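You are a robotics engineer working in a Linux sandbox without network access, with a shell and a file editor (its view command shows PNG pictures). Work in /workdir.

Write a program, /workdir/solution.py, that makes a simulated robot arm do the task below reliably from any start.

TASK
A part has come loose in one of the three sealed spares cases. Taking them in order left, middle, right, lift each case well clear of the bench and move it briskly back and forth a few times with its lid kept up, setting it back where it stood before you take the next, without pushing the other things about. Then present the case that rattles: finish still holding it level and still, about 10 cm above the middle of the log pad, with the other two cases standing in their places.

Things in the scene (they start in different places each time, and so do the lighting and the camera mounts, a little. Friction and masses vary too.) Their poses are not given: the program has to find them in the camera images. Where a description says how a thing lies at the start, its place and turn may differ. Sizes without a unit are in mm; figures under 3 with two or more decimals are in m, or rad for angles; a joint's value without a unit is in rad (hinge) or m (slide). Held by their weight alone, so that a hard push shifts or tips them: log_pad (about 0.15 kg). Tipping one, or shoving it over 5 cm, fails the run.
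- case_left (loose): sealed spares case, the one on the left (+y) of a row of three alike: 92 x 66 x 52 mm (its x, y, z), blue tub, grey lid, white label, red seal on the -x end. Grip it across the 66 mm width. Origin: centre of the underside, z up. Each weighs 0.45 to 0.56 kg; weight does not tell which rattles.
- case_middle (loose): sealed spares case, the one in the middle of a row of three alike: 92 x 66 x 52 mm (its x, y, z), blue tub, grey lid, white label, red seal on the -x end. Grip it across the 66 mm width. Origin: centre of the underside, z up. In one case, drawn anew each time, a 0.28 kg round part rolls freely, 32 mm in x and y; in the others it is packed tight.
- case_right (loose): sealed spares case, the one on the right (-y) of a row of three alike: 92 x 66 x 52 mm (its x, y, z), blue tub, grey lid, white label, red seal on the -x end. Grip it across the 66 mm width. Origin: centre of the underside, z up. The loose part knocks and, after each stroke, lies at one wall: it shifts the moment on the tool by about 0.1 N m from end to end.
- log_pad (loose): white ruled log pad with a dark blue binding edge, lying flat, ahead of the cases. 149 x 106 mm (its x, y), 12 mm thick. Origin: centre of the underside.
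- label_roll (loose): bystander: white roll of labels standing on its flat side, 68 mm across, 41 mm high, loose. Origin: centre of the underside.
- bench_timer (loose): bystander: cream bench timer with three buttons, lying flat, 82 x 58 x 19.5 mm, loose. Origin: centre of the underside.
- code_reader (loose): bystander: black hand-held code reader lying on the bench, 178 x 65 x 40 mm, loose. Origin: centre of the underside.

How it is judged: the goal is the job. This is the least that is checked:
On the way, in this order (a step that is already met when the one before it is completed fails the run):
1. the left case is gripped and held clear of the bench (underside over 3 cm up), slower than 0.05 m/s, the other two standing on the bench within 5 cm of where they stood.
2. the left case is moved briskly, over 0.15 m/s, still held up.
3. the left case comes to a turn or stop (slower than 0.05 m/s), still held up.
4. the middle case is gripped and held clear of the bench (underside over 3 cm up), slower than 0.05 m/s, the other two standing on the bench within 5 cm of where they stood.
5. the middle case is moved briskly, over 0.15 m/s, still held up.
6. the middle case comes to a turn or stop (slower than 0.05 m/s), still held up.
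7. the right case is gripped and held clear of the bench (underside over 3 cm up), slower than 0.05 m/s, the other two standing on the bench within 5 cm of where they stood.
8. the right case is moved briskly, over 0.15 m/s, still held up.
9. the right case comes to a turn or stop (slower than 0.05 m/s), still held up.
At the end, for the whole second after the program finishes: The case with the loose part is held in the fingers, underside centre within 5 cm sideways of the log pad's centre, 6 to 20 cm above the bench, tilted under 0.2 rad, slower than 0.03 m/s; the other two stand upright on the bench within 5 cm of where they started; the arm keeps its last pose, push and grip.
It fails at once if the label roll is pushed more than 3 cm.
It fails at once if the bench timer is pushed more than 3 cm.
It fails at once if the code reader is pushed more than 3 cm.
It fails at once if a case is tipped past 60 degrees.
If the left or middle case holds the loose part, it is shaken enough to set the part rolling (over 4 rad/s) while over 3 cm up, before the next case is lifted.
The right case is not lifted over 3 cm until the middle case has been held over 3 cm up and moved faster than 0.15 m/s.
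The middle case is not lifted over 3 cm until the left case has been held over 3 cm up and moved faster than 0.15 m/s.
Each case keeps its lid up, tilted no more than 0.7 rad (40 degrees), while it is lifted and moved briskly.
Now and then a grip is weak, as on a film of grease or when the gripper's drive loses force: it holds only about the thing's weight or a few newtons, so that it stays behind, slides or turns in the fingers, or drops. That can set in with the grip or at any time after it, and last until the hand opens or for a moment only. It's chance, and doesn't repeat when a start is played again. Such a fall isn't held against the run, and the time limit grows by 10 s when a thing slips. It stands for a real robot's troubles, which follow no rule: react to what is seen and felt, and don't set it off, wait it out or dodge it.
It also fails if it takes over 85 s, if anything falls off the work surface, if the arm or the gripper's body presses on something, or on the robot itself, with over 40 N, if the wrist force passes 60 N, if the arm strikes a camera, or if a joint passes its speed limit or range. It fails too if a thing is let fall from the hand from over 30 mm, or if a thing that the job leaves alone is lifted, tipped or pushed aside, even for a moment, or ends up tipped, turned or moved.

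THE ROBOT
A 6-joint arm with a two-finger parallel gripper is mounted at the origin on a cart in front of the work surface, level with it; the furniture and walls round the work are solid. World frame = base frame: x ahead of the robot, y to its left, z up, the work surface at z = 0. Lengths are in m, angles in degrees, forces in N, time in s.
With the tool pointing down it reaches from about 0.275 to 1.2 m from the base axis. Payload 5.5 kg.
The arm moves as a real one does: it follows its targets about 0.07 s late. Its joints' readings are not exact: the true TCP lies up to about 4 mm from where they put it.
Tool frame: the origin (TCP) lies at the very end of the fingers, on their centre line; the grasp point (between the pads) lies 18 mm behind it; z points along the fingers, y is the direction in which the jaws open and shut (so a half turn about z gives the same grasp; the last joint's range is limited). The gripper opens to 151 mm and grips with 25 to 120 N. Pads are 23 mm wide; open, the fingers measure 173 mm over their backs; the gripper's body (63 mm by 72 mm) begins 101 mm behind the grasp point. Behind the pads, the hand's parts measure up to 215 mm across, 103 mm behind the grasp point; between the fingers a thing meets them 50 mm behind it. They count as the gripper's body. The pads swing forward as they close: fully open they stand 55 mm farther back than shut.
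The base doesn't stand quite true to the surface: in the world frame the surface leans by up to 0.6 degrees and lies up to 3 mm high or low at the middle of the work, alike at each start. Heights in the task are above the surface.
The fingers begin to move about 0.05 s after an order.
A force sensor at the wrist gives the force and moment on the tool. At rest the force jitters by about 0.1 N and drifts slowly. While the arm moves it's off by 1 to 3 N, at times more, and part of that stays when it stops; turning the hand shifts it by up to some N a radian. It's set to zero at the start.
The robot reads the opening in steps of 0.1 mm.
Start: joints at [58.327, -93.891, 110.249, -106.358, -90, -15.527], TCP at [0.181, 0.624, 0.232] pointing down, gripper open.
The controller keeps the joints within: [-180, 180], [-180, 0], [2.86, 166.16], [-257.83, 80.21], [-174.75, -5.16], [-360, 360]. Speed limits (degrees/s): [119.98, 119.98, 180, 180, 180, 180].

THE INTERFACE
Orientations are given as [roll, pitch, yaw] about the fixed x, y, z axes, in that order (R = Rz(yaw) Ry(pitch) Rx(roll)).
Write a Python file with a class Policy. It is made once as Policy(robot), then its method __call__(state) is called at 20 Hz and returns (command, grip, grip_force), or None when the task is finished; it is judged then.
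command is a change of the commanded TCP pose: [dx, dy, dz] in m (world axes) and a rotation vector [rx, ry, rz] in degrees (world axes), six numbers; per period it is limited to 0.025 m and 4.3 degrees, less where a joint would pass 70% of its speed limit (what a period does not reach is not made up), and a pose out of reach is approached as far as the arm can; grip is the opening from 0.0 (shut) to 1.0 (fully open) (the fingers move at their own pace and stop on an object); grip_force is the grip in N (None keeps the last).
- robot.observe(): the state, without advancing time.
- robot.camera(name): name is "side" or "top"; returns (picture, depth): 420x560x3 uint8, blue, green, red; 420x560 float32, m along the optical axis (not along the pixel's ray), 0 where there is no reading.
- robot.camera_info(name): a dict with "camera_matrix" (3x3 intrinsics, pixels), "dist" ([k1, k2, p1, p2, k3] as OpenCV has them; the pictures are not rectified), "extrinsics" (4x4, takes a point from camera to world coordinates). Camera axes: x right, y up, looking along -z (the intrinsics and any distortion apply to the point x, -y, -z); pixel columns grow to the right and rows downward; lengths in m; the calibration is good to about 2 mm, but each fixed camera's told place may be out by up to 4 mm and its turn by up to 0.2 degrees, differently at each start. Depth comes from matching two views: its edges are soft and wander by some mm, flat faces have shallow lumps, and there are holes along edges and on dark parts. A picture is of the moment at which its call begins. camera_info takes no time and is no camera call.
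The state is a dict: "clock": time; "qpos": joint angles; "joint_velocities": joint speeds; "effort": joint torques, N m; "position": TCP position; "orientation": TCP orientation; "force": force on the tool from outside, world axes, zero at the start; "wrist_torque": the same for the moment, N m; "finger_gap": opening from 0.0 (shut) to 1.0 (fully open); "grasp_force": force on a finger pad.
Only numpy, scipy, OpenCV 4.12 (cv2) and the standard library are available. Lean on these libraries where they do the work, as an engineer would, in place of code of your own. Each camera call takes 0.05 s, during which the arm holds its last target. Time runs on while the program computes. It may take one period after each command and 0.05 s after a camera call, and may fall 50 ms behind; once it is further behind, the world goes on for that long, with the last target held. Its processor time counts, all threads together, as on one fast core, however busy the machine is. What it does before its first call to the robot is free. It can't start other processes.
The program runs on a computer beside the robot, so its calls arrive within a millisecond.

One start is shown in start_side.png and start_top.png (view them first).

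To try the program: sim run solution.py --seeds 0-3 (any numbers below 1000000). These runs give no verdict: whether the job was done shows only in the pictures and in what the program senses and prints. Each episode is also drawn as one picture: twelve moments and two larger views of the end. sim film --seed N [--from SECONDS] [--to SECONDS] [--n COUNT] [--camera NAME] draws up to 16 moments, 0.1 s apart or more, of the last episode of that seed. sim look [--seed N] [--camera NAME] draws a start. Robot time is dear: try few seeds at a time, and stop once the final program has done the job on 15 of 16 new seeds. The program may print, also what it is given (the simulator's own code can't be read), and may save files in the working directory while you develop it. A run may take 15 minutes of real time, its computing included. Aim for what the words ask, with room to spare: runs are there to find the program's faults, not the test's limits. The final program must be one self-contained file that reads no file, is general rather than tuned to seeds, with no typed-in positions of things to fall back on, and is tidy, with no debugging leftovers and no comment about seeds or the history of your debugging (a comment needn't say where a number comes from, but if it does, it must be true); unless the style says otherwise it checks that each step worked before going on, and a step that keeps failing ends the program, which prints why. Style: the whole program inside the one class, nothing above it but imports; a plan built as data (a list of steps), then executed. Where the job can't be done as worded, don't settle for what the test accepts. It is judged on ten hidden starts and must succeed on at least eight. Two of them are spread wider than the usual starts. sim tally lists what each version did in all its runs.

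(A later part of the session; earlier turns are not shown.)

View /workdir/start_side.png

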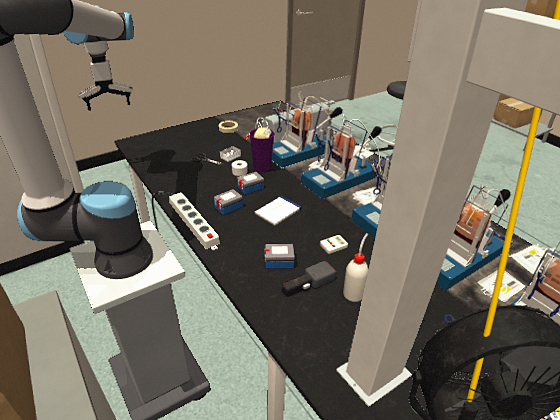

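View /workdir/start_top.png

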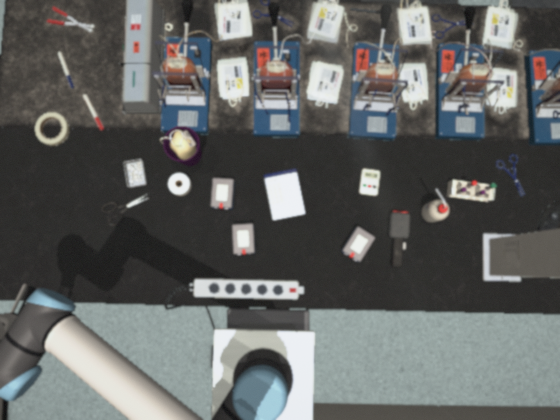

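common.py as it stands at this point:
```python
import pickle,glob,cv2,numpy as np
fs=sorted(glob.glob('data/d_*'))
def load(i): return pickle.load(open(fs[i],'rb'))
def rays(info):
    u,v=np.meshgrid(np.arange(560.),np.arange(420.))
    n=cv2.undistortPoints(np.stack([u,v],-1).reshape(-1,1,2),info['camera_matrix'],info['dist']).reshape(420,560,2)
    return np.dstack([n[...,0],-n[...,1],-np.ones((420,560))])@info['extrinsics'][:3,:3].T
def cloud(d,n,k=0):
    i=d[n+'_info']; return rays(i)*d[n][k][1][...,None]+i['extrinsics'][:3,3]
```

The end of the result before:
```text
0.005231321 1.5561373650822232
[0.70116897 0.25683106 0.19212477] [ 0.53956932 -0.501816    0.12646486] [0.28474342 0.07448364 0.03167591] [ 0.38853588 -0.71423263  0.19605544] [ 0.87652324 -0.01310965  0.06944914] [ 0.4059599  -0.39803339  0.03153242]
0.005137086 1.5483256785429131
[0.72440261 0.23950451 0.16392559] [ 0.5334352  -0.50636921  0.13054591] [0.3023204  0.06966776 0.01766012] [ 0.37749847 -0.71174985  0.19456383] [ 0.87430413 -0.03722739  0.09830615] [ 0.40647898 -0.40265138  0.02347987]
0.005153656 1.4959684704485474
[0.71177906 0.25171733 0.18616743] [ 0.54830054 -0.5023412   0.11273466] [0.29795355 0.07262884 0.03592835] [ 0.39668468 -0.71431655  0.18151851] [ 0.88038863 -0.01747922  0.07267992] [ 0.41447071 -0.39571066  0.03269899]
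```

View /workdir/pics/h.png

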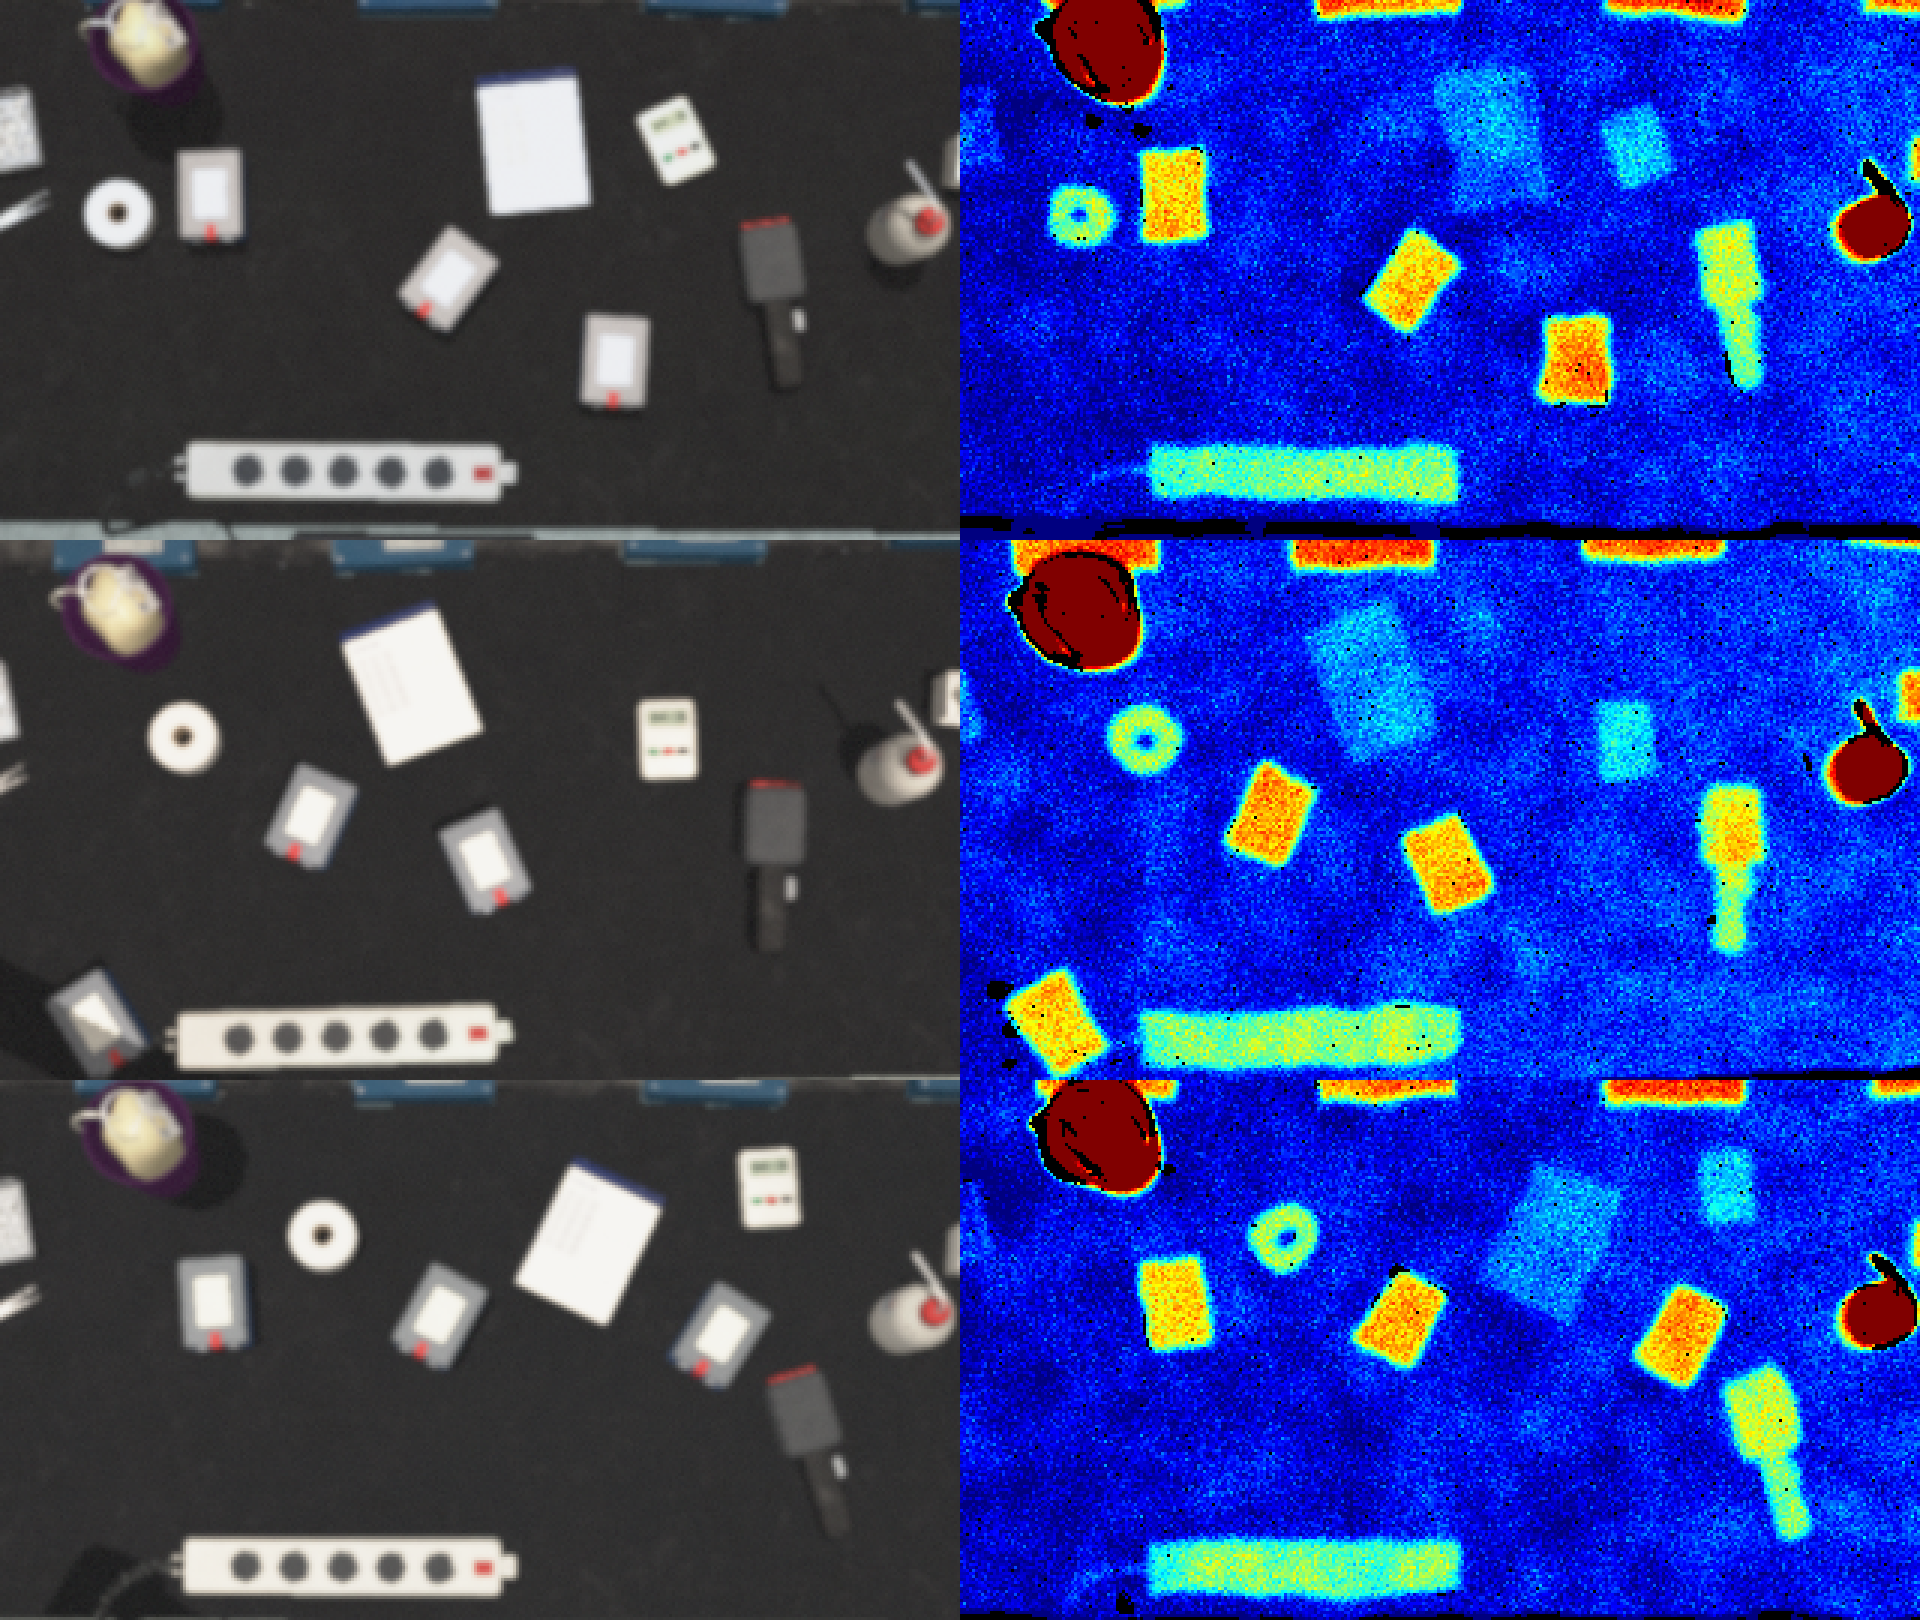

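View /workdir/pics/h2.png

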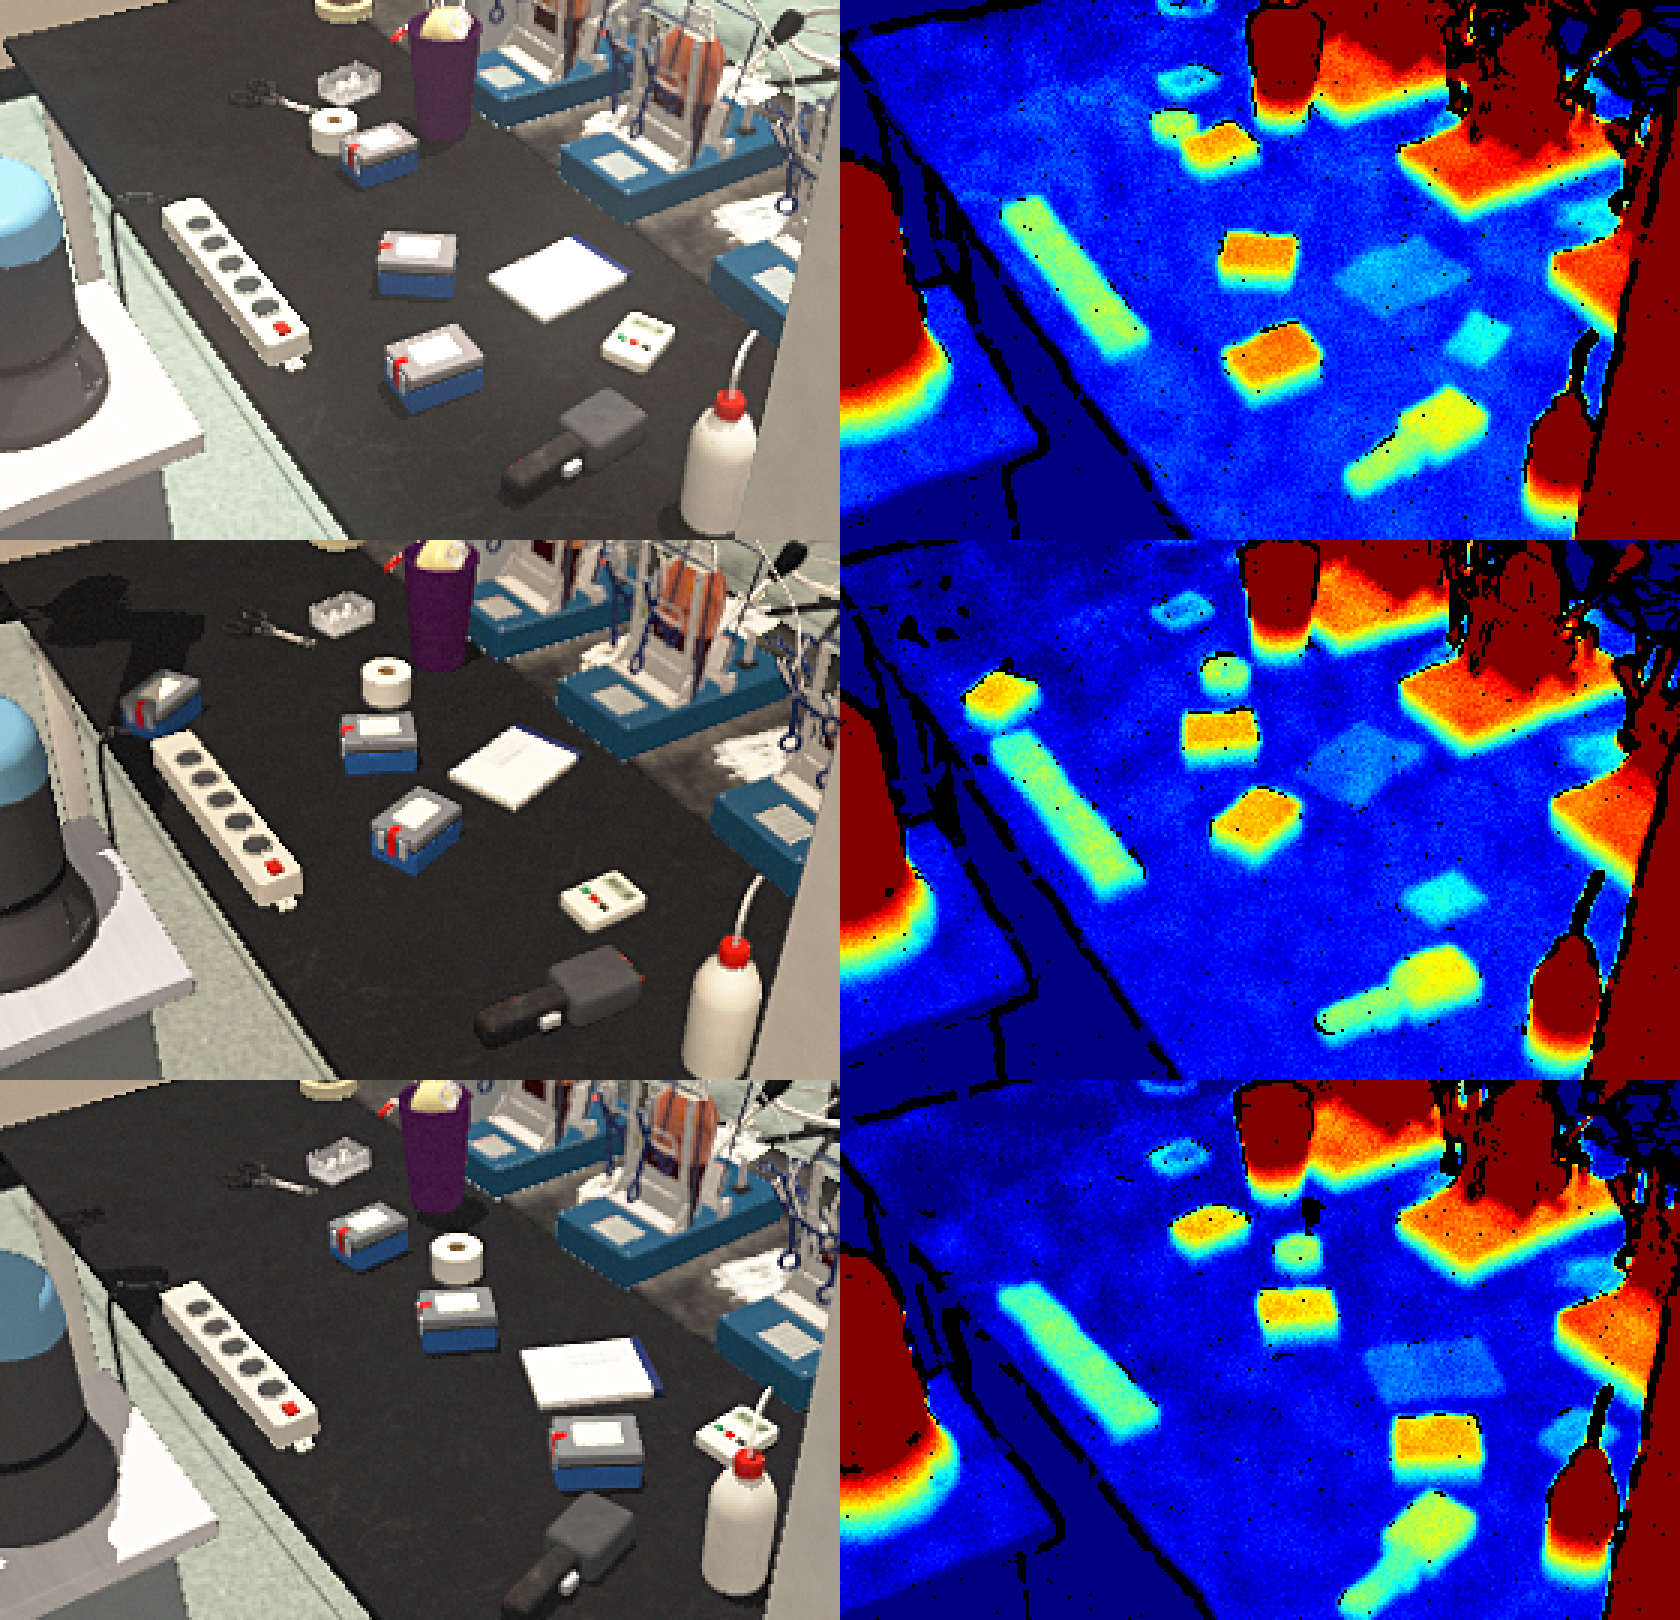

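```bash
cd /workdir; cat > perc.py <<'E'
import cv2
import numpy as np
from scipy import ndimage, optimize
from scipy.spatial.transform import Rotation


class Policy:
    CASE = np.array([0.092, 0.066, 0.052])
    PAD = np.array([0.149, 0.106, 0.012])
    MAP_ORIGIN = np.array([0.12, -0.70])
    MAP_SHAPE = (210, 350)
    CELL = 0.004

    def __init__(self, robot):
        self.robot = robot
        self.cameras = {name: self.load_camera(name) for name in ("top", "side")}

    # ------------------------------------------------------------------ vision

    def load_camera(self, name):
        """The camera's calibration, with each pixel's world ray per metre of depth."""
        info = self.robot.camera_info(name)
        matrix, dist, pose = (np.asarray(info[key], float)
                              for key in ("camera_matrix", "dist", "extrinsics"))
        axes = pose[:3, :3] * [1, -1, -1]
        pixels = np.dstack(np.meshgrid(np.arange(560.0), np.arange(420.0)))
        flat = cv2.undistortPoints(pixels.reshape(-1, 1, 2), matrix, dist)
        rays = cv2.convertPointsToHomogeneous(flat).reshape(420, 560, 3) @ axes.T
        return {"matrix": matrix, "dist": dist, "axes": axes, "origin": pose[:3, 3], "rays": rays}

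    def capture(self, name, frames):
        """Picture and world point per pixel (NaN without a reading), averaged over frames."""
        pictures, depths = zip(*(self.robot.camera(name) for _ in range(frames)))
        readings = np.count_nonzero(depths, axis=0)
        depth = np.sum(depths, axis=0) / np.where(readings > 0, readings, np.nan)
        camera = self.cameras[name]
        cloud = camera["origin"] + camera["rays"] * depth[..., None]
        return np.mean(pictures, axis=0, dtype=np.float32), cloud

    def sample_top(self, image, points):
        """Values of a one-channel top image where the world points appear in it."""
        camera = self.cameras["top"]
        local = (points.reshape(-1, 3) - camera["origin"]) @ camera["axes"]
        pixels, _ = cv2.projectPoints(local, np.zeros(3), np.zeros(3), camera["matrix"], camera["dist"])
        values = ndimage.map_coordinates(image, pixels[:, 0, ::-1].T, order=1)
        return values.reshape(points.shape[:-1])

    def fit_bench(self, cloud):
        """Coefficients (a, b, c) of the bench plane z = a x + b y + c."""
        points = cloud[::3, ::3].reshape(-1, 3)
        points = points[self.in_map(points) & (np.abs(points[:, 2]) < 0.025)]
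        terms = np.c_[points[:, :2], np.ones(len(points))]
        return optimize.least_squares(lambda plane: terms @ plane - points[:, 2], np.zeros(3),
                                      loss="cauchy", f_scale=0.003).x

    def in_map(self, points):
        cells = (points[..., :2] - self.MAP_ORIGIN) / self.CELL
        return np.all((cells >= 0) & (cells < self.MAP_SHAPE), axis=-1)

    def bench_z(self, points):
        return points[..., :2] @ self.bench[:2] + self.bench[2]

    def above_bench(self, xy, height):
        xy = np.asarray(xy)[..., :2]
        return np.concatenate([xy, (self.bench_z(xy) + height)[..., None]], axis=-1)

    @staticmethod
    def turn(yaw):
        """Plane rotation whose columns are the x and y axes of a thing turned by yaw."""
        return np.array([[np.cos(yaw), -np.sin(yaw)], [np.sin(yaw), np.cos(yaw)]])

    def find_cases(self, picture, height):
        """Poses (x, y, yaw) of the upright cases in a top view, the most case-like first."""
        grid = self.MAP_ORIGIN + self.CELL * np.moveaxis(np.indices(self.MAP_SHAPE), 0, -1)
        level = self.sample_top(height, self.above_bench(grid, self.CASE[2]))
        lid_like = np.interp(level, [0.02, 0.048, 0.075, 0.095], [0, 1, 1, 0]).astype(np.float32)
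        offsets = self.CELL * (np.moveaxis(np.indices((41, 41)), 0, -1) - 20)
        yaws = np.radians(np.arange(-90, 90, 7.5))
        scores = []
        for yaw in yaws:
            outside = np.max(np.abs(offsets @ self.turn(yaw)) - self.CASE[:2] / 2, axis=-1)
            lid, rim = outside < 0, (outside > 0.002) & (outside < 0.012)
            scores.append(cv2.filter2D(lid_like, -1, lid / lid.sum() - rim / rim.sum()))
        scores = np.array(scores)
        best = scores.max(axis=0)
        brightness = np.log(picture[..., 2] + 40)
        found = []
        for i, j in np.argwhere((best == ndimage.maximum_filter(best, 21)) & (best > 0.5)):
            pose = self.fit_outline(brightness, np.r_[grid[i, j], yaws[scores[:, i, j].argmax()]])
            found.append((best[i, j], self.label_contrast(brightness, pose), pose, pose-np.r_[grid[i, j], yaws[scores[:, i, j].argmax()]]))
        return sorted(found, key=lambda item: -item[0])

    def on_lid(self, pose, local):
        return self.above_bench(pose[:2] + local @ self.turn(pose[2]).T, self.CASE[2])

    def fit_outline(self, brightness, guess):
        """Refine a case's pose so that the lid's outline lies on bright-to-dark edges."""
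        normals = np.repeat([[1, 0], [-1, 0], [0, 1], [0, -1]], 15, axis=0)
        along = np.tile(np.linspace(-0.9, 0.9, 15), 4)[:, None]
        outline = (normals + along * normals[:, ::-1]) * self.CASE[:2] / 2
        probes = np.array([outline - 0.003 * normals, outline + 0.003 * normals])

        def cost(pose):
            inner, outer = self.sample_top(brightness, self.on_lid(pose, probes))
            return np.mean(outer - inner)

        simplex = guess + np.vstack([np.zeros(3), np.diag([0.003, 0.003, 0.06])])
        return optimize.minimize(cost, guess, method="Nelder-Mead",
                                 options={"initial_simplex": simplex, "xatol": 5e-4}).x

    def label_contrast(self, brightness, pose):
        """How much brighter the middle of a lid is than its long borders."""
        spots = np.dstack(np.meshgrid(np.linspace(-0.02, 0.02, 9), [-0.025, 0.0, 0.025]))
        right, middle, left = self.sample_top(brightness, self.on_lid(pose, spots)).mean(axis=1)
        return middle - (left + right) / 2

    def find_pad(self, picture, height):
        """Centre of the log pad: a low, white, filled rectangle of the right size."""
        camera = self.cameras["top"]
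        whiteness = picture.min(axis=2)
        bench_tone = np.median(whiteness[np.abs(height) < 0.005])
        white = (whiteness > bench_tone + 45) & (height > -0.005) & (height < 0.03)
        white = cv2.morphologyEx(white.astype(np.uint8), cv2.MORPH_OPEN, np.ones((5, 5)))
        found = []
        for contour in cv2.findContours(white, cv2.RETR_EXTERNAL, cv2.CHAIN_APPROX_NONE)[0]:
            rays = camera["rays"][contour[:, 0, 1], contour[:, 0, 0]]
            edge = camera["origin"] + rays * (self.PAD[2] - camera["origin"][2]) / rays[:, 2:]
            edge = edge[:, :2].astype(np.float32)
            centre, size, _ = cv2.minAreaRect(edge)
            misfit = np.abs(sorted(size, reverse=True) - self.PAD[:2]).sum()
            if misfit < 0.09 and cv2.contourArea(edge) > 0.8 * np.prod(size):
                found.append((misfit, centre,size))
        return sorted(found)

    @staticmethod
    def box_distance(points, half):
        """Signed distance from points to a box centred on the origin."""
        beyond = np.abs(points) - half
        return np.linalg.norm(np.maximum(beyond, 0), axis=-1) + np.minimum(beyond.max(axis=-1), 0)

    def fit_box(self, cloud, centre, yaw):
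        points = cloud.reshape(-1, 3) - centre
        points = points[np.abs(points).max(axis=1) < 0.08] @ Rotation.from_euler("z", yaw).as_matrix()
        points = points[(self.box_distance(points, self.CASE / 2) < 0.016) & (points[:, 2] > -0.014)]
        r= optimize.least_squares(lambda s: self.box_distance(points - s, self.CASE / 2), np.zeros(3), loss="cauchy", f_scale=0.002)
        return Rotation.from_euler("z", yaw).apply(r.x),len(points),np.median(abs(r.fun))
E
cat > t1.py <<'E'
from common import *
import time
from perc import *
np.set_printoptions(precision=3,suppress=True,linewidth=160)
class R:
    def __init__(s,d): s.d=d; s.k=0
    def camera_info(s,n): return s.d[n+'_info']
    def camera(s,n): s.k+=1; return s.d[n][s.k%3]
for i in range(16):
    p=Policy(R(load(i))); t=time.process_time()
    pic,cl=p.capture('top',3); p.bench=p.fit_bench(cl)
    h=cl[...,2]-p.bench_z(cl); h=cv2.medianBlur(np.nan_to_num(h).astype(np.float32),3)
    f=p.find_cases(pic,h); pad=p.find_pad(pic,h)
    _,sc=p.capture('side',3); sb=p.fit_bench(sc)
    print(i,'t %.2f'%(time.process_time()-t),'bench',p.bench[:2]*1e3,p.bench@[.5,0,1]*1e3,sb[:2]*1e3,sb@[.5,0,1]*1e3,[np.r_[a] for a in pad])
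    for k,(s,c,pose,dp) in enumerate(f):
        o=p.fit_box(sc,p.above_bench(pose,0.026),pose[2])
        print('   %.2f %.2f'%(s,c),pose,dp,o[0]*1e3 if k<3 else '',o[1],round(o[2],4))
E
python3 t1.py
```

```text
0 t 0.19 bench [ 3.08  -5.539] -6.060964120490133 [ 5.233 -8.021] -4.067853577173169 [array([0.01 , 0.633, 0.074, 0.146, 0.113]), array([ 0.016,  1.143, -0.173,  0.135,  0.108]), array([ 0.025,  1.141, -0.47 ,  0.125,  0.105]), array([0.034, 1.15 , 0.136, 0.118, 0.127]), array([0.039, 0.78 , 0.718, 0.111, 0.108])]
   0.87 0.34 [ 0.433  0.286 -0.162] [ 0.001  0.002 -0.031] [10.897 -2.823  0.112] 359 0.0016
   0.85 0.32 [ 0.403 -0.13  -0.117] [-0.001  0.002  0.014] [ 7.879 -6.27   4.202] 618 0.0013
   0.83 0.33 [ 0.454  0.037 -0.059] [0.002 0.001 0.072] [ 8.317 -3.881  0.853] 489 0.0014
   0.54 -0.34 [ 0.819 -0.289 -0.074] [ 0.007 -0.005 -0.074]  516 0.0014
   0.53 -0.33 [ 0.826 -0.375 -0.145] [ 0.018 -0.011 -0.014]  368 0.002
   0.53 -0.29 [ 0.827 -0.569  0.026] [ 0.007 -0.009  0.157]  0 nan
   0.51 0.38 [ 0.802 -0.04  -1.571] [ 0.006  0.004 -0.   ]  572 0.0013
   0.50 0.01 [ 0.827 -0.654 -0.047] [ 0.011 -0.006 -0.047]  486 0.0012
   0.50 0.05 [ 0.514 -0.353  0.23 ] [0.01  0.003 0.1  ]  548 0.0017
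1 t 0.19 bench [ 3.519 -7.634] -0.979912599167269 [ 3.841 -5.727] -1.7500179641178624 [array([ 0.009,  0.624, -0.197,  0.114,  0.147]), array([ 0.017,  1.169, -0.476,  0.149,  0.122]), array([0.021, 1.17 , 0.131, 0.145, 0.123]), array([ 0.026,  0.957, -0.178,  0.12 ,  0.161]), array([ 0.035,  1.168, -0.181,  0.137,  0.145])]
   0.89 0.34 [0.556 0.197 0.091] [-0.     0.001 -0.039] [-3.903  4.937 -0.423] 357 0.0011
   0.87 0.35 [ 0.542 -0.038 -0.492] [0.002 0.002 0.032] [-2.803  2.954 -1.234] 465 0.0014
   0.85 0.39 [ 0.524 -0.331 -0.565] [ 0.     0.001 -0.041] [-2.225  2.885 -0.973] 649 0.0011
   0.54 0.10 [ 0.836 -0.659 -0.208] [ 0.012 -0.007 -0.077]  586 0.003
   0.54 0.04 [ 0.796 -0.341 -0.056] [-0.016 -0.053 -0.056]  537 0.0016
   0.54 0.11 [0.807 0.012 1.575] [0.003 0.008 0.135]  435 0.0016
   0.54 -0.27 [ 0.832 -0.574  0.039] [ 0.008 -0.006  0.039]  0 nan
   0.53 0.37 [ 0.807 -0.045 -1.566] [ 0.003 -0.001 -0.126]  615 0.0016
   0.52 -0.33 [ 0.831  0.216 -0.322] [ 0.011 -0.012 -0.191]  388 0.0029
   0.52 -0.37 [ 0.829 -0.385 -0.24 ] [ 0.017 -0.017 -0.109]  237 0.0012
   0.50 -0.09 [ 0.613 -0.613 -1.636] [-0.003  0.011 -0.196]  0 nan
   0.50 -0.15 [0.846 0.301 0.   ] [-0.006 -0.007  0.131]  158 0.0018
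2 t 0.17 bench [ 5.907 -6.034] -1.592624654872238 [ 6.73  -3.171] 4.723207512416055 [array([0.009, 0.651, 0.006, 0.114, 0.147]), array([0.02 , 1.173, 0.132, 0.147, 0.124]), array([ 0.034,  1.158, -0.768,  0.129,  0.12 ]), array([0.038, 0.789, 0.715, 0.111, 0.106]), array([ 0.04 ,  1.163, -0.474,  0.125,  0.121])]
   0.87 0.27 [0.441 0.111 0.136] [-0.003 -0.001  0.005] [-1.728  4.186  6.767] 490 0.0012
   0.86 0.31 [ 0.514 -0.097  0.525] [-0.002 -0.001  0.001] [-3.563  4.984  5.349] 522 0.0014
   0.85 0.23 [0.338 0.324 0.051] [0.002 0.004 0.051] [-2.644  3.452  6.092] 422 0.0017
   0.53 0.25 [ 0.839 -0.651 -0.341] [ 0.015 -0.003 -0.21 ]  591 0.0025
   0.52 0.09 [0.808 0.016 1.586] [0.004 0.008 0.146]  412 0.0012
   0.52 -0.34 [ 0.826 -0.294 -0.049] [ 0.006 -0.01   0.082]  509 0.0013
   0.51 0.04 [ 0.824 -0.34  -0.034] [0.008 0.024 0.097]  452 0.0045
   0.51 0.01 [ 0.839  0.264 -0.014] [0.011 0.032 0.116]  47 0.0059
   0.50 -0.29 [ 0.834 -0.573  0.044] [ 0.006 -0.005  0.044]  0 nan
3 t 0.17 bench [  4.149 -10.58 ] -0.4192035366950356 [ 4.433 -9.675] -2.047808375375227 [array([ 0.01 ,  0.656, -0.081,  0.147,  0.114]), array([0.031, 1.162, 0.128, 0.137, 0.125]), array([ 0.037,  1.158, -0.772,  0.132,  0.125]), array([ 0.04 ,  1.158, -0.479,  0.126,  0.123]), array([0.042, 0.781, 0.706, 0.11 , 0.109])]
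   0.88 0.16 [ 0.46  -0.187  0.367] [ 0.    -0.003 -0.025] [ 5.027  3.734 -1.52 ] 546 0.0011
   0.88 0.16 [ 0.499  0.007 -0.004] [ 0.003  0.003 -0.135] [ 4.455  6.736 -2.68 ] 441 0.0013
   0.86 0.17 [ 0.436  0.249 -0.267] [-0.     0.005 -0.005] [ 5.181  4.783 -0.928] 366 0.0016
   0.55 0.05 [ 0.483 -0.431  0.05 ] [ 0.007 -0.003 -0.081]  579 0.0015
   0.53 -0.34 [ 0.821 -0.298 -0.076] [ 0.005 -0.006 -0.076]  569 0.0019
   0.53 -0.20 [ 0.804 -0.668  0.139] [-0.012 -0.012  0.27 ]  439 0.0014
   0.52 0.09 [ 0.833 -0.365 -0.802] [ 0.025  0.007 -0.671]  304 0.0026
   0.52 0.09 [ 0.803  0.009 -1.576] [ 0.003  0.005 -0.005]  376 0.0014
   0.51 0.36 [ 0.804 -0.049 -1.541] [0.004 0.003 0.03 ]  555 0.0017
   0.50 -0.21 [ 0.841  0.306 -0.202] [-0.003  0.002  0.06 ]  174 0.0017
4 t 0.16 bench [ 3.015 -8.049] -2.7115474074424175 [ 5.715 -5.25 ] 6.177936290690883 [array([0.01 , 0.641, 0.118, 0.146, 0.113]), array([0.022, 1.166, 0.129, 0.152, 0.124]), array([ 0.025,  1.161, -0.477,  0.129,  0.148]), array([0.038, 0.783, 0.711, 0.111, 0.106])]
   0.86 0.13 [ 0.395 -0.179  0.12 ] [ 0.003  0.001 -0.011] [ 0.41  -0.232  7.859] 681 0.0011
   0.86 0.14 [ 0.434  0.029 -0.376] [0.002 0.001 0.017] [-2.224 -1.369  7.806] 570 0.0015
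   0.84 0.17 [ 0.434  0.216 -0.523] [-0.002  0.004  0.001] [ 0.306 -1.29   8.415] 471 0.002
   0.55 0.21 [ 0.832 -0.652 -0.351] [ 0.012  0.    -0.22 ]  586 0.0018
   0.54 -0.42 [ 0.825 -0.383 -0.222] [ 0.017 -0.015 -0.091]  127 0.009
   0.53 -0.33 [ 0.819 -0.294 -0.038] [ 0.007 -0.006  0.093]  353 0.0011
   0.53 -0.27 [ 0.828 -0.574  0.024] [ 0.008 -0.006  0.024]  0 nan
   0.52 0.31 [ 0.802 -0.017 -1.525] [ 0.002 -0.017  0.046]  335 0.0014
   0.51 -0.08 [ 0.609 -0.614  1.496] [-0.003  0.006  0.056]  0 nan
5 t 0.18 bench [ 1.561 -7.833] -0.6386846951796255 [ 3.302 -5.673] 4.058134065366093 [array([ 0.01 ,  0.636, -0.092,  0.113,  0.146]), array([0.02 , 1.158, 0.128, 0.148, 0.125]), array([ 0.024,  1.156, -0.475,  0.127,  0.152]), array([ 0.029,  1.155, -0.771,  0.134,  0.149])]
   0.91 0.25 [ 0.543  0.306 -0.278] [ 0.003  0.002 -0.016] [-0.701 -4.925  3.878] 374 0.0017
   0.89 0.22 [ 0.429 -0.2    0.15 ] [0.001 0.    0.019] [ 4.131 -3.946  2.054] 640 0.0011
   0.88 0.20 [0.423 0.007 0.242] [-0.001  0.003 -0.02 ] [ 3.224 -5.801  3.63 ] 509 0.0011
   0.54 -0.33 [ 0.815 -0.293 -0.079] [ 0.007 -0.009  0.051]  520 0.0015
   0.53 -0.41 [ 0.819 -0.383 -0.279] [ 0.019 -0.015 -0.148]  359 0.0018
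   0.53 -0.28 [ 0.822 -0.573  0.031] [ 0.006 -0.005  0.031]  0 nan
   0.52 0.29 [ 0.798 -0.016  1.607] [ 0.006 -0.02   0.167]  476 0.0017
   0.52 -0.12 [ 0.82  -0.659 -0.016] [ 0.004 -0.007  0.115]  472 0.0013
   0.51 0.07 [ 0.848 -0.021  0.082] [ 0.008 -0.001 -0.049]  220 0.0015
   0.51 -0.42 [ 0.821  0.211 -0.302] [ 0.009 -0.017 -0.171]  389 0.0028
   0.51 -0.05 [ 0.854  0.302 -0.02 ] [ 0.01  -0.006  0.111]  71 0.0012
6 t 0.17 bench [ 6.822 -8.797] -1.354809903376004 [ 8.187 -7.185] 0.7862436798601962 [array([ 0.01 ,  0.665, -0.171,  0.114,  0.146]), array([ 0.027,  1.169, -0.477,  0.139,  0.123]), array([ 0.037,  1.163, -0.181,  0.132,  0.138]), array([0.038, 1.159, 0.132, 0.126, 0.13 ]), array([ 0.044,  0.958, -0.17 ,  0.137,  0.162])]
   0.89 0.22 [ 0.423 -0.266 -0.139] [-0.001 -0.002 -0.008] [5.495 8.39  2.097] 655 0.0011
   0.88 0.22 [ 0.629  0.105 -0.496] [0.005 0.001 0.027] [6.637 7.298 0.641] 369 0.0014
   0.85 0.21 [ 0.531 -0.039 -0.05 ] [0.003 0.001 0.081] [7.715 5.909 2.404] 476 0.0013
   0.54 -0.22 [ 0.844 -0.298 -0.094] [ 0.028 -0.01  -0.225]  358 0.0016
   0.54 -0.13 [ 0.614 -0.63   1.513] [-0.006 -0.002  0.073]  0 nan
   0.53 0.07 [ 0.846 -0.639 -0.378] [ 0.018  0.013 -0.378]  495 0.0018
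   0.53 -0.32 [ 0.833 -0.579 -0.1  ] [ 0.009 -0.011  0.031]  14 0.0008
   0.52 -0.18 [0.824 0.026 0.251] [0.012 0.01  0.12 ]  326 0.0024
   0.51 0.27 [ 0.808 -0.358 -1.589] [ 0.004 -0.002 -0.018]  460 0.0012
7 t 0.17 bench [ 7.147 -6.304] 4.674397128453729 [ 4.79  -7.461] 1.1650120835874174 [array([0.01 , 0.557, 0.011, 0.113, 0.146]), array([ 0.029,  1.152, -0.475,  0.113,  0.127]), array([0.034, 1.156, 0.134, 0.119, 0.128]), array([0.038, 0.784, 0.715, 0.111, 0.106])]
   0.88 0.29 [ 0.49  -0.137 -0.651] [ 0.002 -0.001  0.004] [-3.792  0.463 -2.523] 499 0.0015
   0.88 0.31 [ 0.338 -0.314 -0.425] [ 0.002 -0.002 -0.032] [-2.663  0.123 -3.706] 699 0.0014
   0.87 0.31 [0.509 0.226 0.184] [0.001 0.002 0.053] [-4.411  6.358 -6.05 ] 320 0.0014
   0.57 0.04 [ 0.853 -0.327  0.384] [ 0.041 -0.043  0.253]  219 0.0015
   0.54 0.11 [ 0.848 -0.636 -0.575] [ 0.028  0.008 -0.444]  535 0.0031
   0.53 -0.18 [ 0.842  0.304 -0.014] [-0.006 -0.008  0.117]  202 0.0028
   0.52 0.16 [0.843 0.241 0.054] [0.023 0.009 0.184]  411 0.0034
   0.52 -0.39 [ 0.839 -0.377  0.055] [ 0.027 -0.013  0.055]  74 0.0014
   0.51 0.08 [ 0.806  0.017 -1.577] [ 0.006  0.009 -0.006]  415 0.0015
   0.51 0.13 [ 0.869 -0.571  0.003] [ 0.009 -0.007  0.134]  30 0.0014
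8 t 0.16 bench [ 2.502 -7.021] 0.18425215121198085 [ 3.458 -9.348] 2.6934236444181883 [array([0.009, 0.623, 0.054, 0.147, 0.113]), array([0.022, 1.168, 0.13 , 0.152, 0.124]), array([ 0.025,  1.16 , -0.477,  0.126,  0.144]), array([0.039, 0.781, 0.712, 0.111, 0.105])]
   0.90 0.08 [ 0.424 -0.055 -0.359] [-0.     0.001  0.034] [ 3.709 -8.803  3.851] 555 0.0017
   0.90 0.10 [ 0.36  -0.3   -0.221] [-0.    0.    0.04] [ 2.832 -7.764  2.542] 803 0.0011
   0.82 0.08 [ 0.474  0.155 -0.271] [ 0.002 -0.001 -0.009] [ 4.186 -9.209  1.459] 431 0.0014
   0.56 0.16 [ 0.832 -0.635 -0.294] [ 0.012  0.017 -0.294]  210 0.0015
   0.54 0.04 [ 0.849 -0.332  0.361] [ 0.037 -0.048  0.23 ]  263 0.0011
   0.53 -0.38 [ 0.824 -0.382 -0.278] [ 0.016 -0.014 -0.147]  316 0.003
   0.52 -0.10 [ 0.609 -0.615 -1.646] [-0.003  0.009 -0.206]  1 0.0
   0.51 0.06 [ 0.438 -0.438 -0.259] [ 0.006 -0.002 -0.128]  756 0.0017
   0.51 -0.27 [ 0.828 -0.574  0.014] [ 0.008 -0.006  0.014]  0 nan
9 t 0.16 bench [ 5.124 -8.703] -0.6232422260569223 [ 3.089 -3.544] 4.048937155019423 [array([ 0.01 ,  0.637, -0.136,  0.147,  0.114]), array([ 0.02 ,  1.172, -0.475,  0.147,  0.124]), array([0.023, 1.173, 0.13 , 0.145, 0.125])]
   0.90 0.15 [0.574 0.206 0.028] [ 0.002  0.002 -0.102] [-12.967  -0.33    2.77 ] 397 0.0016
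   0.84 0.16 [ 0.404 -0.221 -0.06 ] [-0.004  0.003  0.071] [-10.821   0.411   3.289] 676 0.0012
   0.83 0.14 [ 0.488 -0.046 -0.631] [0.004 0.002 0.024] [-12.734  -0.642   3.681] 500 0.0014
   0.56 -0.39 [ 0.829 -0.382 -0.258] [ 0.017 -0.014 -0.127]  23 0.0009
   0.56 -0.11 [ 0.831 -0.305  0.155] [ 0.011 -0.017  0.155]  284 0.0012
   0.54 0.04 [ 0.839 -0.658 -0.109] [ 0.015 -0.006 -0.109]  653 0.002
   0.52 -0.27 [0.823 0.026 0.045] [0.007 0.006 0.045]  301 0.0013
   0.52 -0.17 [ 0.849  0.305 -0.026] [-0.003 -0.003  0.105]  108 0.0014
   0.50 0.14 [0.845 0.24  0.079] [0.021 0.008 0.209]  378 0.0023
10 t 0.15 bench [ 5.979 -4.721] 3.583360925338314 [ 3.428 -5.124] 4.86067720371949 [array([ 0.01 ,  0.635, -0.121,  0.113,  0.146]), array([ 0.02 ,  0.953, -0.172,  0.119,  0.156]), array([0.022, 1.168, 0.134, 0.143, 0.122]), array([0.025, 0.952, 0.128, 0.17 , 0.109]), array([ 0.028,  1.162, -0.471,  0.132,  0.117]), array([ 0.029,  1.164, -0.177,  0.123,  0.137]), array([ 0.042,  1.156, -0.764,  0.126,  0.127])]
   0.86 0.27 [0.448 0.164 0.284] [-0.     0.     0.022] [-3.877  2.364 -0.195] 426 0.0016
   0.85 0.23 [ 0.452 -0.21   0.196] [ 0.     0.002 -0.066] [-1.683 -1.34   2.813] 671 0.0015
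   0.82 0.26 [ 0.521  0.02  -0.025] [ 0.005 -0.    -0.156] [-1.089  0.813  0.731] 475 0.0013
   0.56 0.32 [ 0.829 -0.642  0.016] [ 0.005  0.006 -0.115]  532 0.0015
   0.54 -0.31 [ 0.825 -0.378 -0.275] [ 0.017 -0.014 -0.144]  300 0.0016
   0.53 -0.29 [ 0.828 -0.568  0.043] [ 0.008 -0.004  0.043]  0 nan
   0.53 -0.15 [ 0.819 -0.304 -0.035] [ 0.007 -0.02   0.096]  670 0.0035
   0.51 -0.14 [ 0.611 -0.608 -1.663] [ 0.003  0.012 -0.223]  1 0.0
11 t 0.17 bench [ 2.05  -8.759] 0.7626147088798652 [ 6.697 -6.656] 6.261115400842811 [array([ 0.009,  0.679, -0.165,  0.113,  0.147]), array([0.025, 1.157, 0.129, 0.14 , 0.122]), array([0.043, 0.774, 0.71 , 0.109, 0.109])]
   0.90 0.45 [ 0.515 -0.224  0.221] [-0.001 -0.    -0.041] [7.932 1.88  3.19 ] 612 0.001
   0.88 0.44 [ 0.498  0.227 -0.699] [ 0.002  0.003 -0.044] [7.816 0.446 6.884] 423 0.0016
   0.87 0.44 [ 0.463 -0.036 -0.396] [ 0.003  0.    -0.003] [9.985 2.615 5.909] 501 0.0014
   0.55 0.25 [ 0.827 -0.652 -0.331] [ 0.015 -0.    -0.2  ]  545 0.0021
   0.55 -0.22 [ 0.816 -0.38  -0.286] [ 0.012 -0.012 -0.155]  354 0.0024
   0.54 -0.18 [0.834 0.301 0.003] [-0.006 -0.007  0.134]  108 0.0011
   0.53 -0.34 [ 0.814 -0.295 -0.088] [ 0.006 -0.007  0.043]  487 0.0016
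   0.51 -0.30 [ 0.822 -0.573  0.039] [ 0.01  -0.005  0.039]  0 nan
   0.50 0.01 [ 0.826  0.26  -0.018] [0.014 0.032 0.113]  234 0.0019
12 t 0.17 bench [ 6.222 -7.062] 0.7573448232838192 [ 4.692 -8.122] 1.7033602934370082 [array([0.01 , 0.654, 0.064, 0.114, 0.147]), array([ 0.02 ,  1.164, -0.474,  0.154,  0.121]), array([ 0.024,  1.17 , -0.173,  0.149,  0.13 ]), array([0.029, 1.165, 0.132, 0.14 , 0.127])]
   0.91 0.34 [ 0.476  0.228 -0.19 ] [ 0.     0.004 -0.059] [-5.612 -0.891  0.012] 387 0.0014
   0.89 0.29 [ 0.36  -0.308 -0.458] [-0.     0.    -0.066] [-3.562 -1.884  0.646] 759 0.0012
   0.86 0.30 [ 0.531 -0.091 -0.389] [-0.001  0.005  0.003] [-4.351 -2.483  1.147] 504 0.0012
   0.54 -0.24 [ 0.841 -0.293 -0.066] [ 0.029 -0.009 -0.197]  277 0.0013
   0.53 0.32 [ 0.805 -0.352 -1.611] [ 0.001  0.    -0.171]  360 0.001
   0.53 0.07 [ 0.842 -0.64  -0.712] [ 0.022  0.008 -0.581]  537 0.0026
   0.52 -0.35 [ 0.826  0.218 -0.331] [ 0.01  -0.014 -0.2  ]  417 0.0036
   0.52 -0.29 [ 0.828 -0.57   0.016] [ 0.008 -0.006  0.016]  14 0.0008
   0.51 -0.06 [ 0.609 -0.623  1.507] [-0.007 -0.003  0.067]  0 nan
   0.51 0.10 [ 0.805  0.016 -1.562] [0.005 0.008 0.009]  407 0.0013
13 t 0.17 bench [ 6.046 -8.129] 4.9059477928275195 [ 2.875 -6.823] 2.079270219754653 [array([0.01 , 0.653, 0.001, 0.112, 0.145]), array([ 0.018,  1.153, -0.179,  0.132,  0.106]), array([ 0.025,  0.956, -0.175,  0.121,  0.158]), array([ 0.031,  1.15 , -0.477,  0.121,  0.102]), array([0.033, 0.954, 0.125, 0.175, 0.113]), array([0.042, 1.16 , 0.13 , 0.123, 0.124])]
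   0.90 0.30 [ 0.369  0.306 -0.128] [0.001 0.002 0.003] [-4.348  0.022 -2.564] 351 0.0017
   0.88 0.26 [0.499 0.097 0.524] [-0.001  0.001  0.   ] [-3.768  0.76  -2.545] 405 0.0015
   0.84 0.24 [ 0.5   -0.171  0.196] [-0.     0.001  0.065] [-4.474 -0.442 -3.788] 555 0.001
   0.54 -0.02 [ 0.83  -0.658 -0.015] [ 0.006 -0.006 -0.015]  808 0.0016
   0.53 -0.33 [ 0.83  -0.576 -0.093] [ 0.006 -0.012  0.038]  71 0.0021
   0.52 0.06 [ 0.858 -0.344 -0.065] [ 0.046 -0.056 -0.196]  77 0.0009
   0.52 0.05 [ 0.504 -0.413  0.145] [ 0.004 -0.001  0.014]  512 0.0016
   0.51 -0.29 [ 0.828 -0.382 -0.264] [ 0.016 -0.014 -0.133]  55 0.0012
   0.50 -0.10 [ 0.614 -0.612 -1.659] [ 0.002  0.008 -0.219]  0 nan
14 t 0.18 bench [ 2.091 -8.312] 2.1255844555458707 [ 4.198 -7.301] 0.40155144935404813 [array([ 0.009,  0.644, -0.021,  0.147,  0.114]), array([0.019, 1.164, 0.138, 0.146, 0.122]), array([ 0.022,  1.164, -0.469,  0.143,  0.122]), array([ 0.034,  1.163, -0.765,  0.131,  0.14 ])]
   0.90 0.41 [0.297 0.309 0.536] [0.001 0.001 0.012] [-0.488 -3.56   0.086] 389 0.0017
   0.89 0.32 [ 0.504  0.086 -0.435] [ 0.     0.002 -0.042] [ 3.081 -5.106 -1.09 ] 430 0.0015
   0.89 0.29 [ 0.454 -0.093  0.379] [ 0.002  0.003 -0.014] [ 2.835 -4.497 -2.529] 552 0.001
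   0.55 -0.34 [ 0.82  -0.29  -0.069] [ 0.008 -0.01   0.062]  577 0.0019
   0.54 0.25 [ 0.833 -0.647 -0.317] [ 0.017  0.001 -0.317]  571 0.0023
   0.53 0.06 [ 0.486 -0.392 -0.054] [ 0.01  -0.    -0.185]  606 0.0016
   0.52 0.32 [ 0.801 -0.011  1.633] [ 0.005 -0.023  0.193]  494 0.0019
   0.52 -0.16 [ 0.609 -0.622 -1.652] [ 0.001 -0.002 -0.212]  0 nan
   0.51 -0.19 [ 0.838  0.308 -0.019] [-0.002 -0.012  0.112]  164 0.0021
   0.50 -0.29 [ 0.828 -0.567  0.031] [ 0.004 -0.007  0.162]  0 nan
   0.50 0.36 [ 0.817 -0.351 -0.112] [ 0.005  0.009 -0.112]  519 0.0018
15 t 0.17 bench [ 2.496 -6.44 ] 3.254187044393279 [ 1.487 -8.022] -1.0123236935734972 [array([ 0.01 ,  0.588, -0.036,  0.113,  0.146]), array([0.028, 1.159, 0.135, 0.138, 0.123]), array([ 0.035,  1.158, -0.471,  0.129,  0.121]), array([ 0.041,  1.155, -0.175,  0.132,  0.131]), array([ 0.042,  1.155, -0.762,  0.131,  0.13 ])]
   0.89 0.15 [ 0.416  0.082 -0.23 ] [0.    0.002 0.031] [ 3.012 -2.639 -2.302] 426 0.0016
   0.89 0.11 [ 0.374 -0.293  0.202] [ 0.002 -0.005 -0.06 ] [ 0.099 -2.967 -3.892] 700 0.0012
   0.87 0.12 [ 0.417 -0.083  0.171] [0.001 0.001 0.04 ] [ 2.707 -2.018 -2.874] 512 0.0014
   0.55 0.19 [ 0.833 -0.648 -0.313] [ 0.013  0.    -0.182]  820 0.0027
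   0.53 0.07 [ 0.849 -0.326  0.366] [ 0.041 -0.046  0.235]  145 0.0012
   0.52 -0.27 [ 0.828 -0.569  0.041] [ 0.008 -0.005  0.041]  36 0.001
   0.52 -0.38 [ 0.823 -0.379 -0.263] [ 0.015 -0.015 -0.132]  60 0.0016
   0.51 0.18 [ 0.831  0.244 -0.026] [0.015 0.008 0.105]  492 0.002
   0.50 0.07 [0.802 0.019 1.546] [0.006 0.007 0.106]  373 0.0015
   0.50 -0.14 [ 0.839  0.307 -0.01 ] [-0.005 -0.005  0.121]  184 0.0033
numpy/_core/fromnumeric.py:3860: RuntimeWarning: Mean of empty slice.
  return _methods._mean(a, axis=axis, dtype=dtype,
numpy/_core/_methods.py:144: RuntimeWarning: invalid value encountered in scalar divide
  ret = ret.dtype.type(ret / rcount)
```

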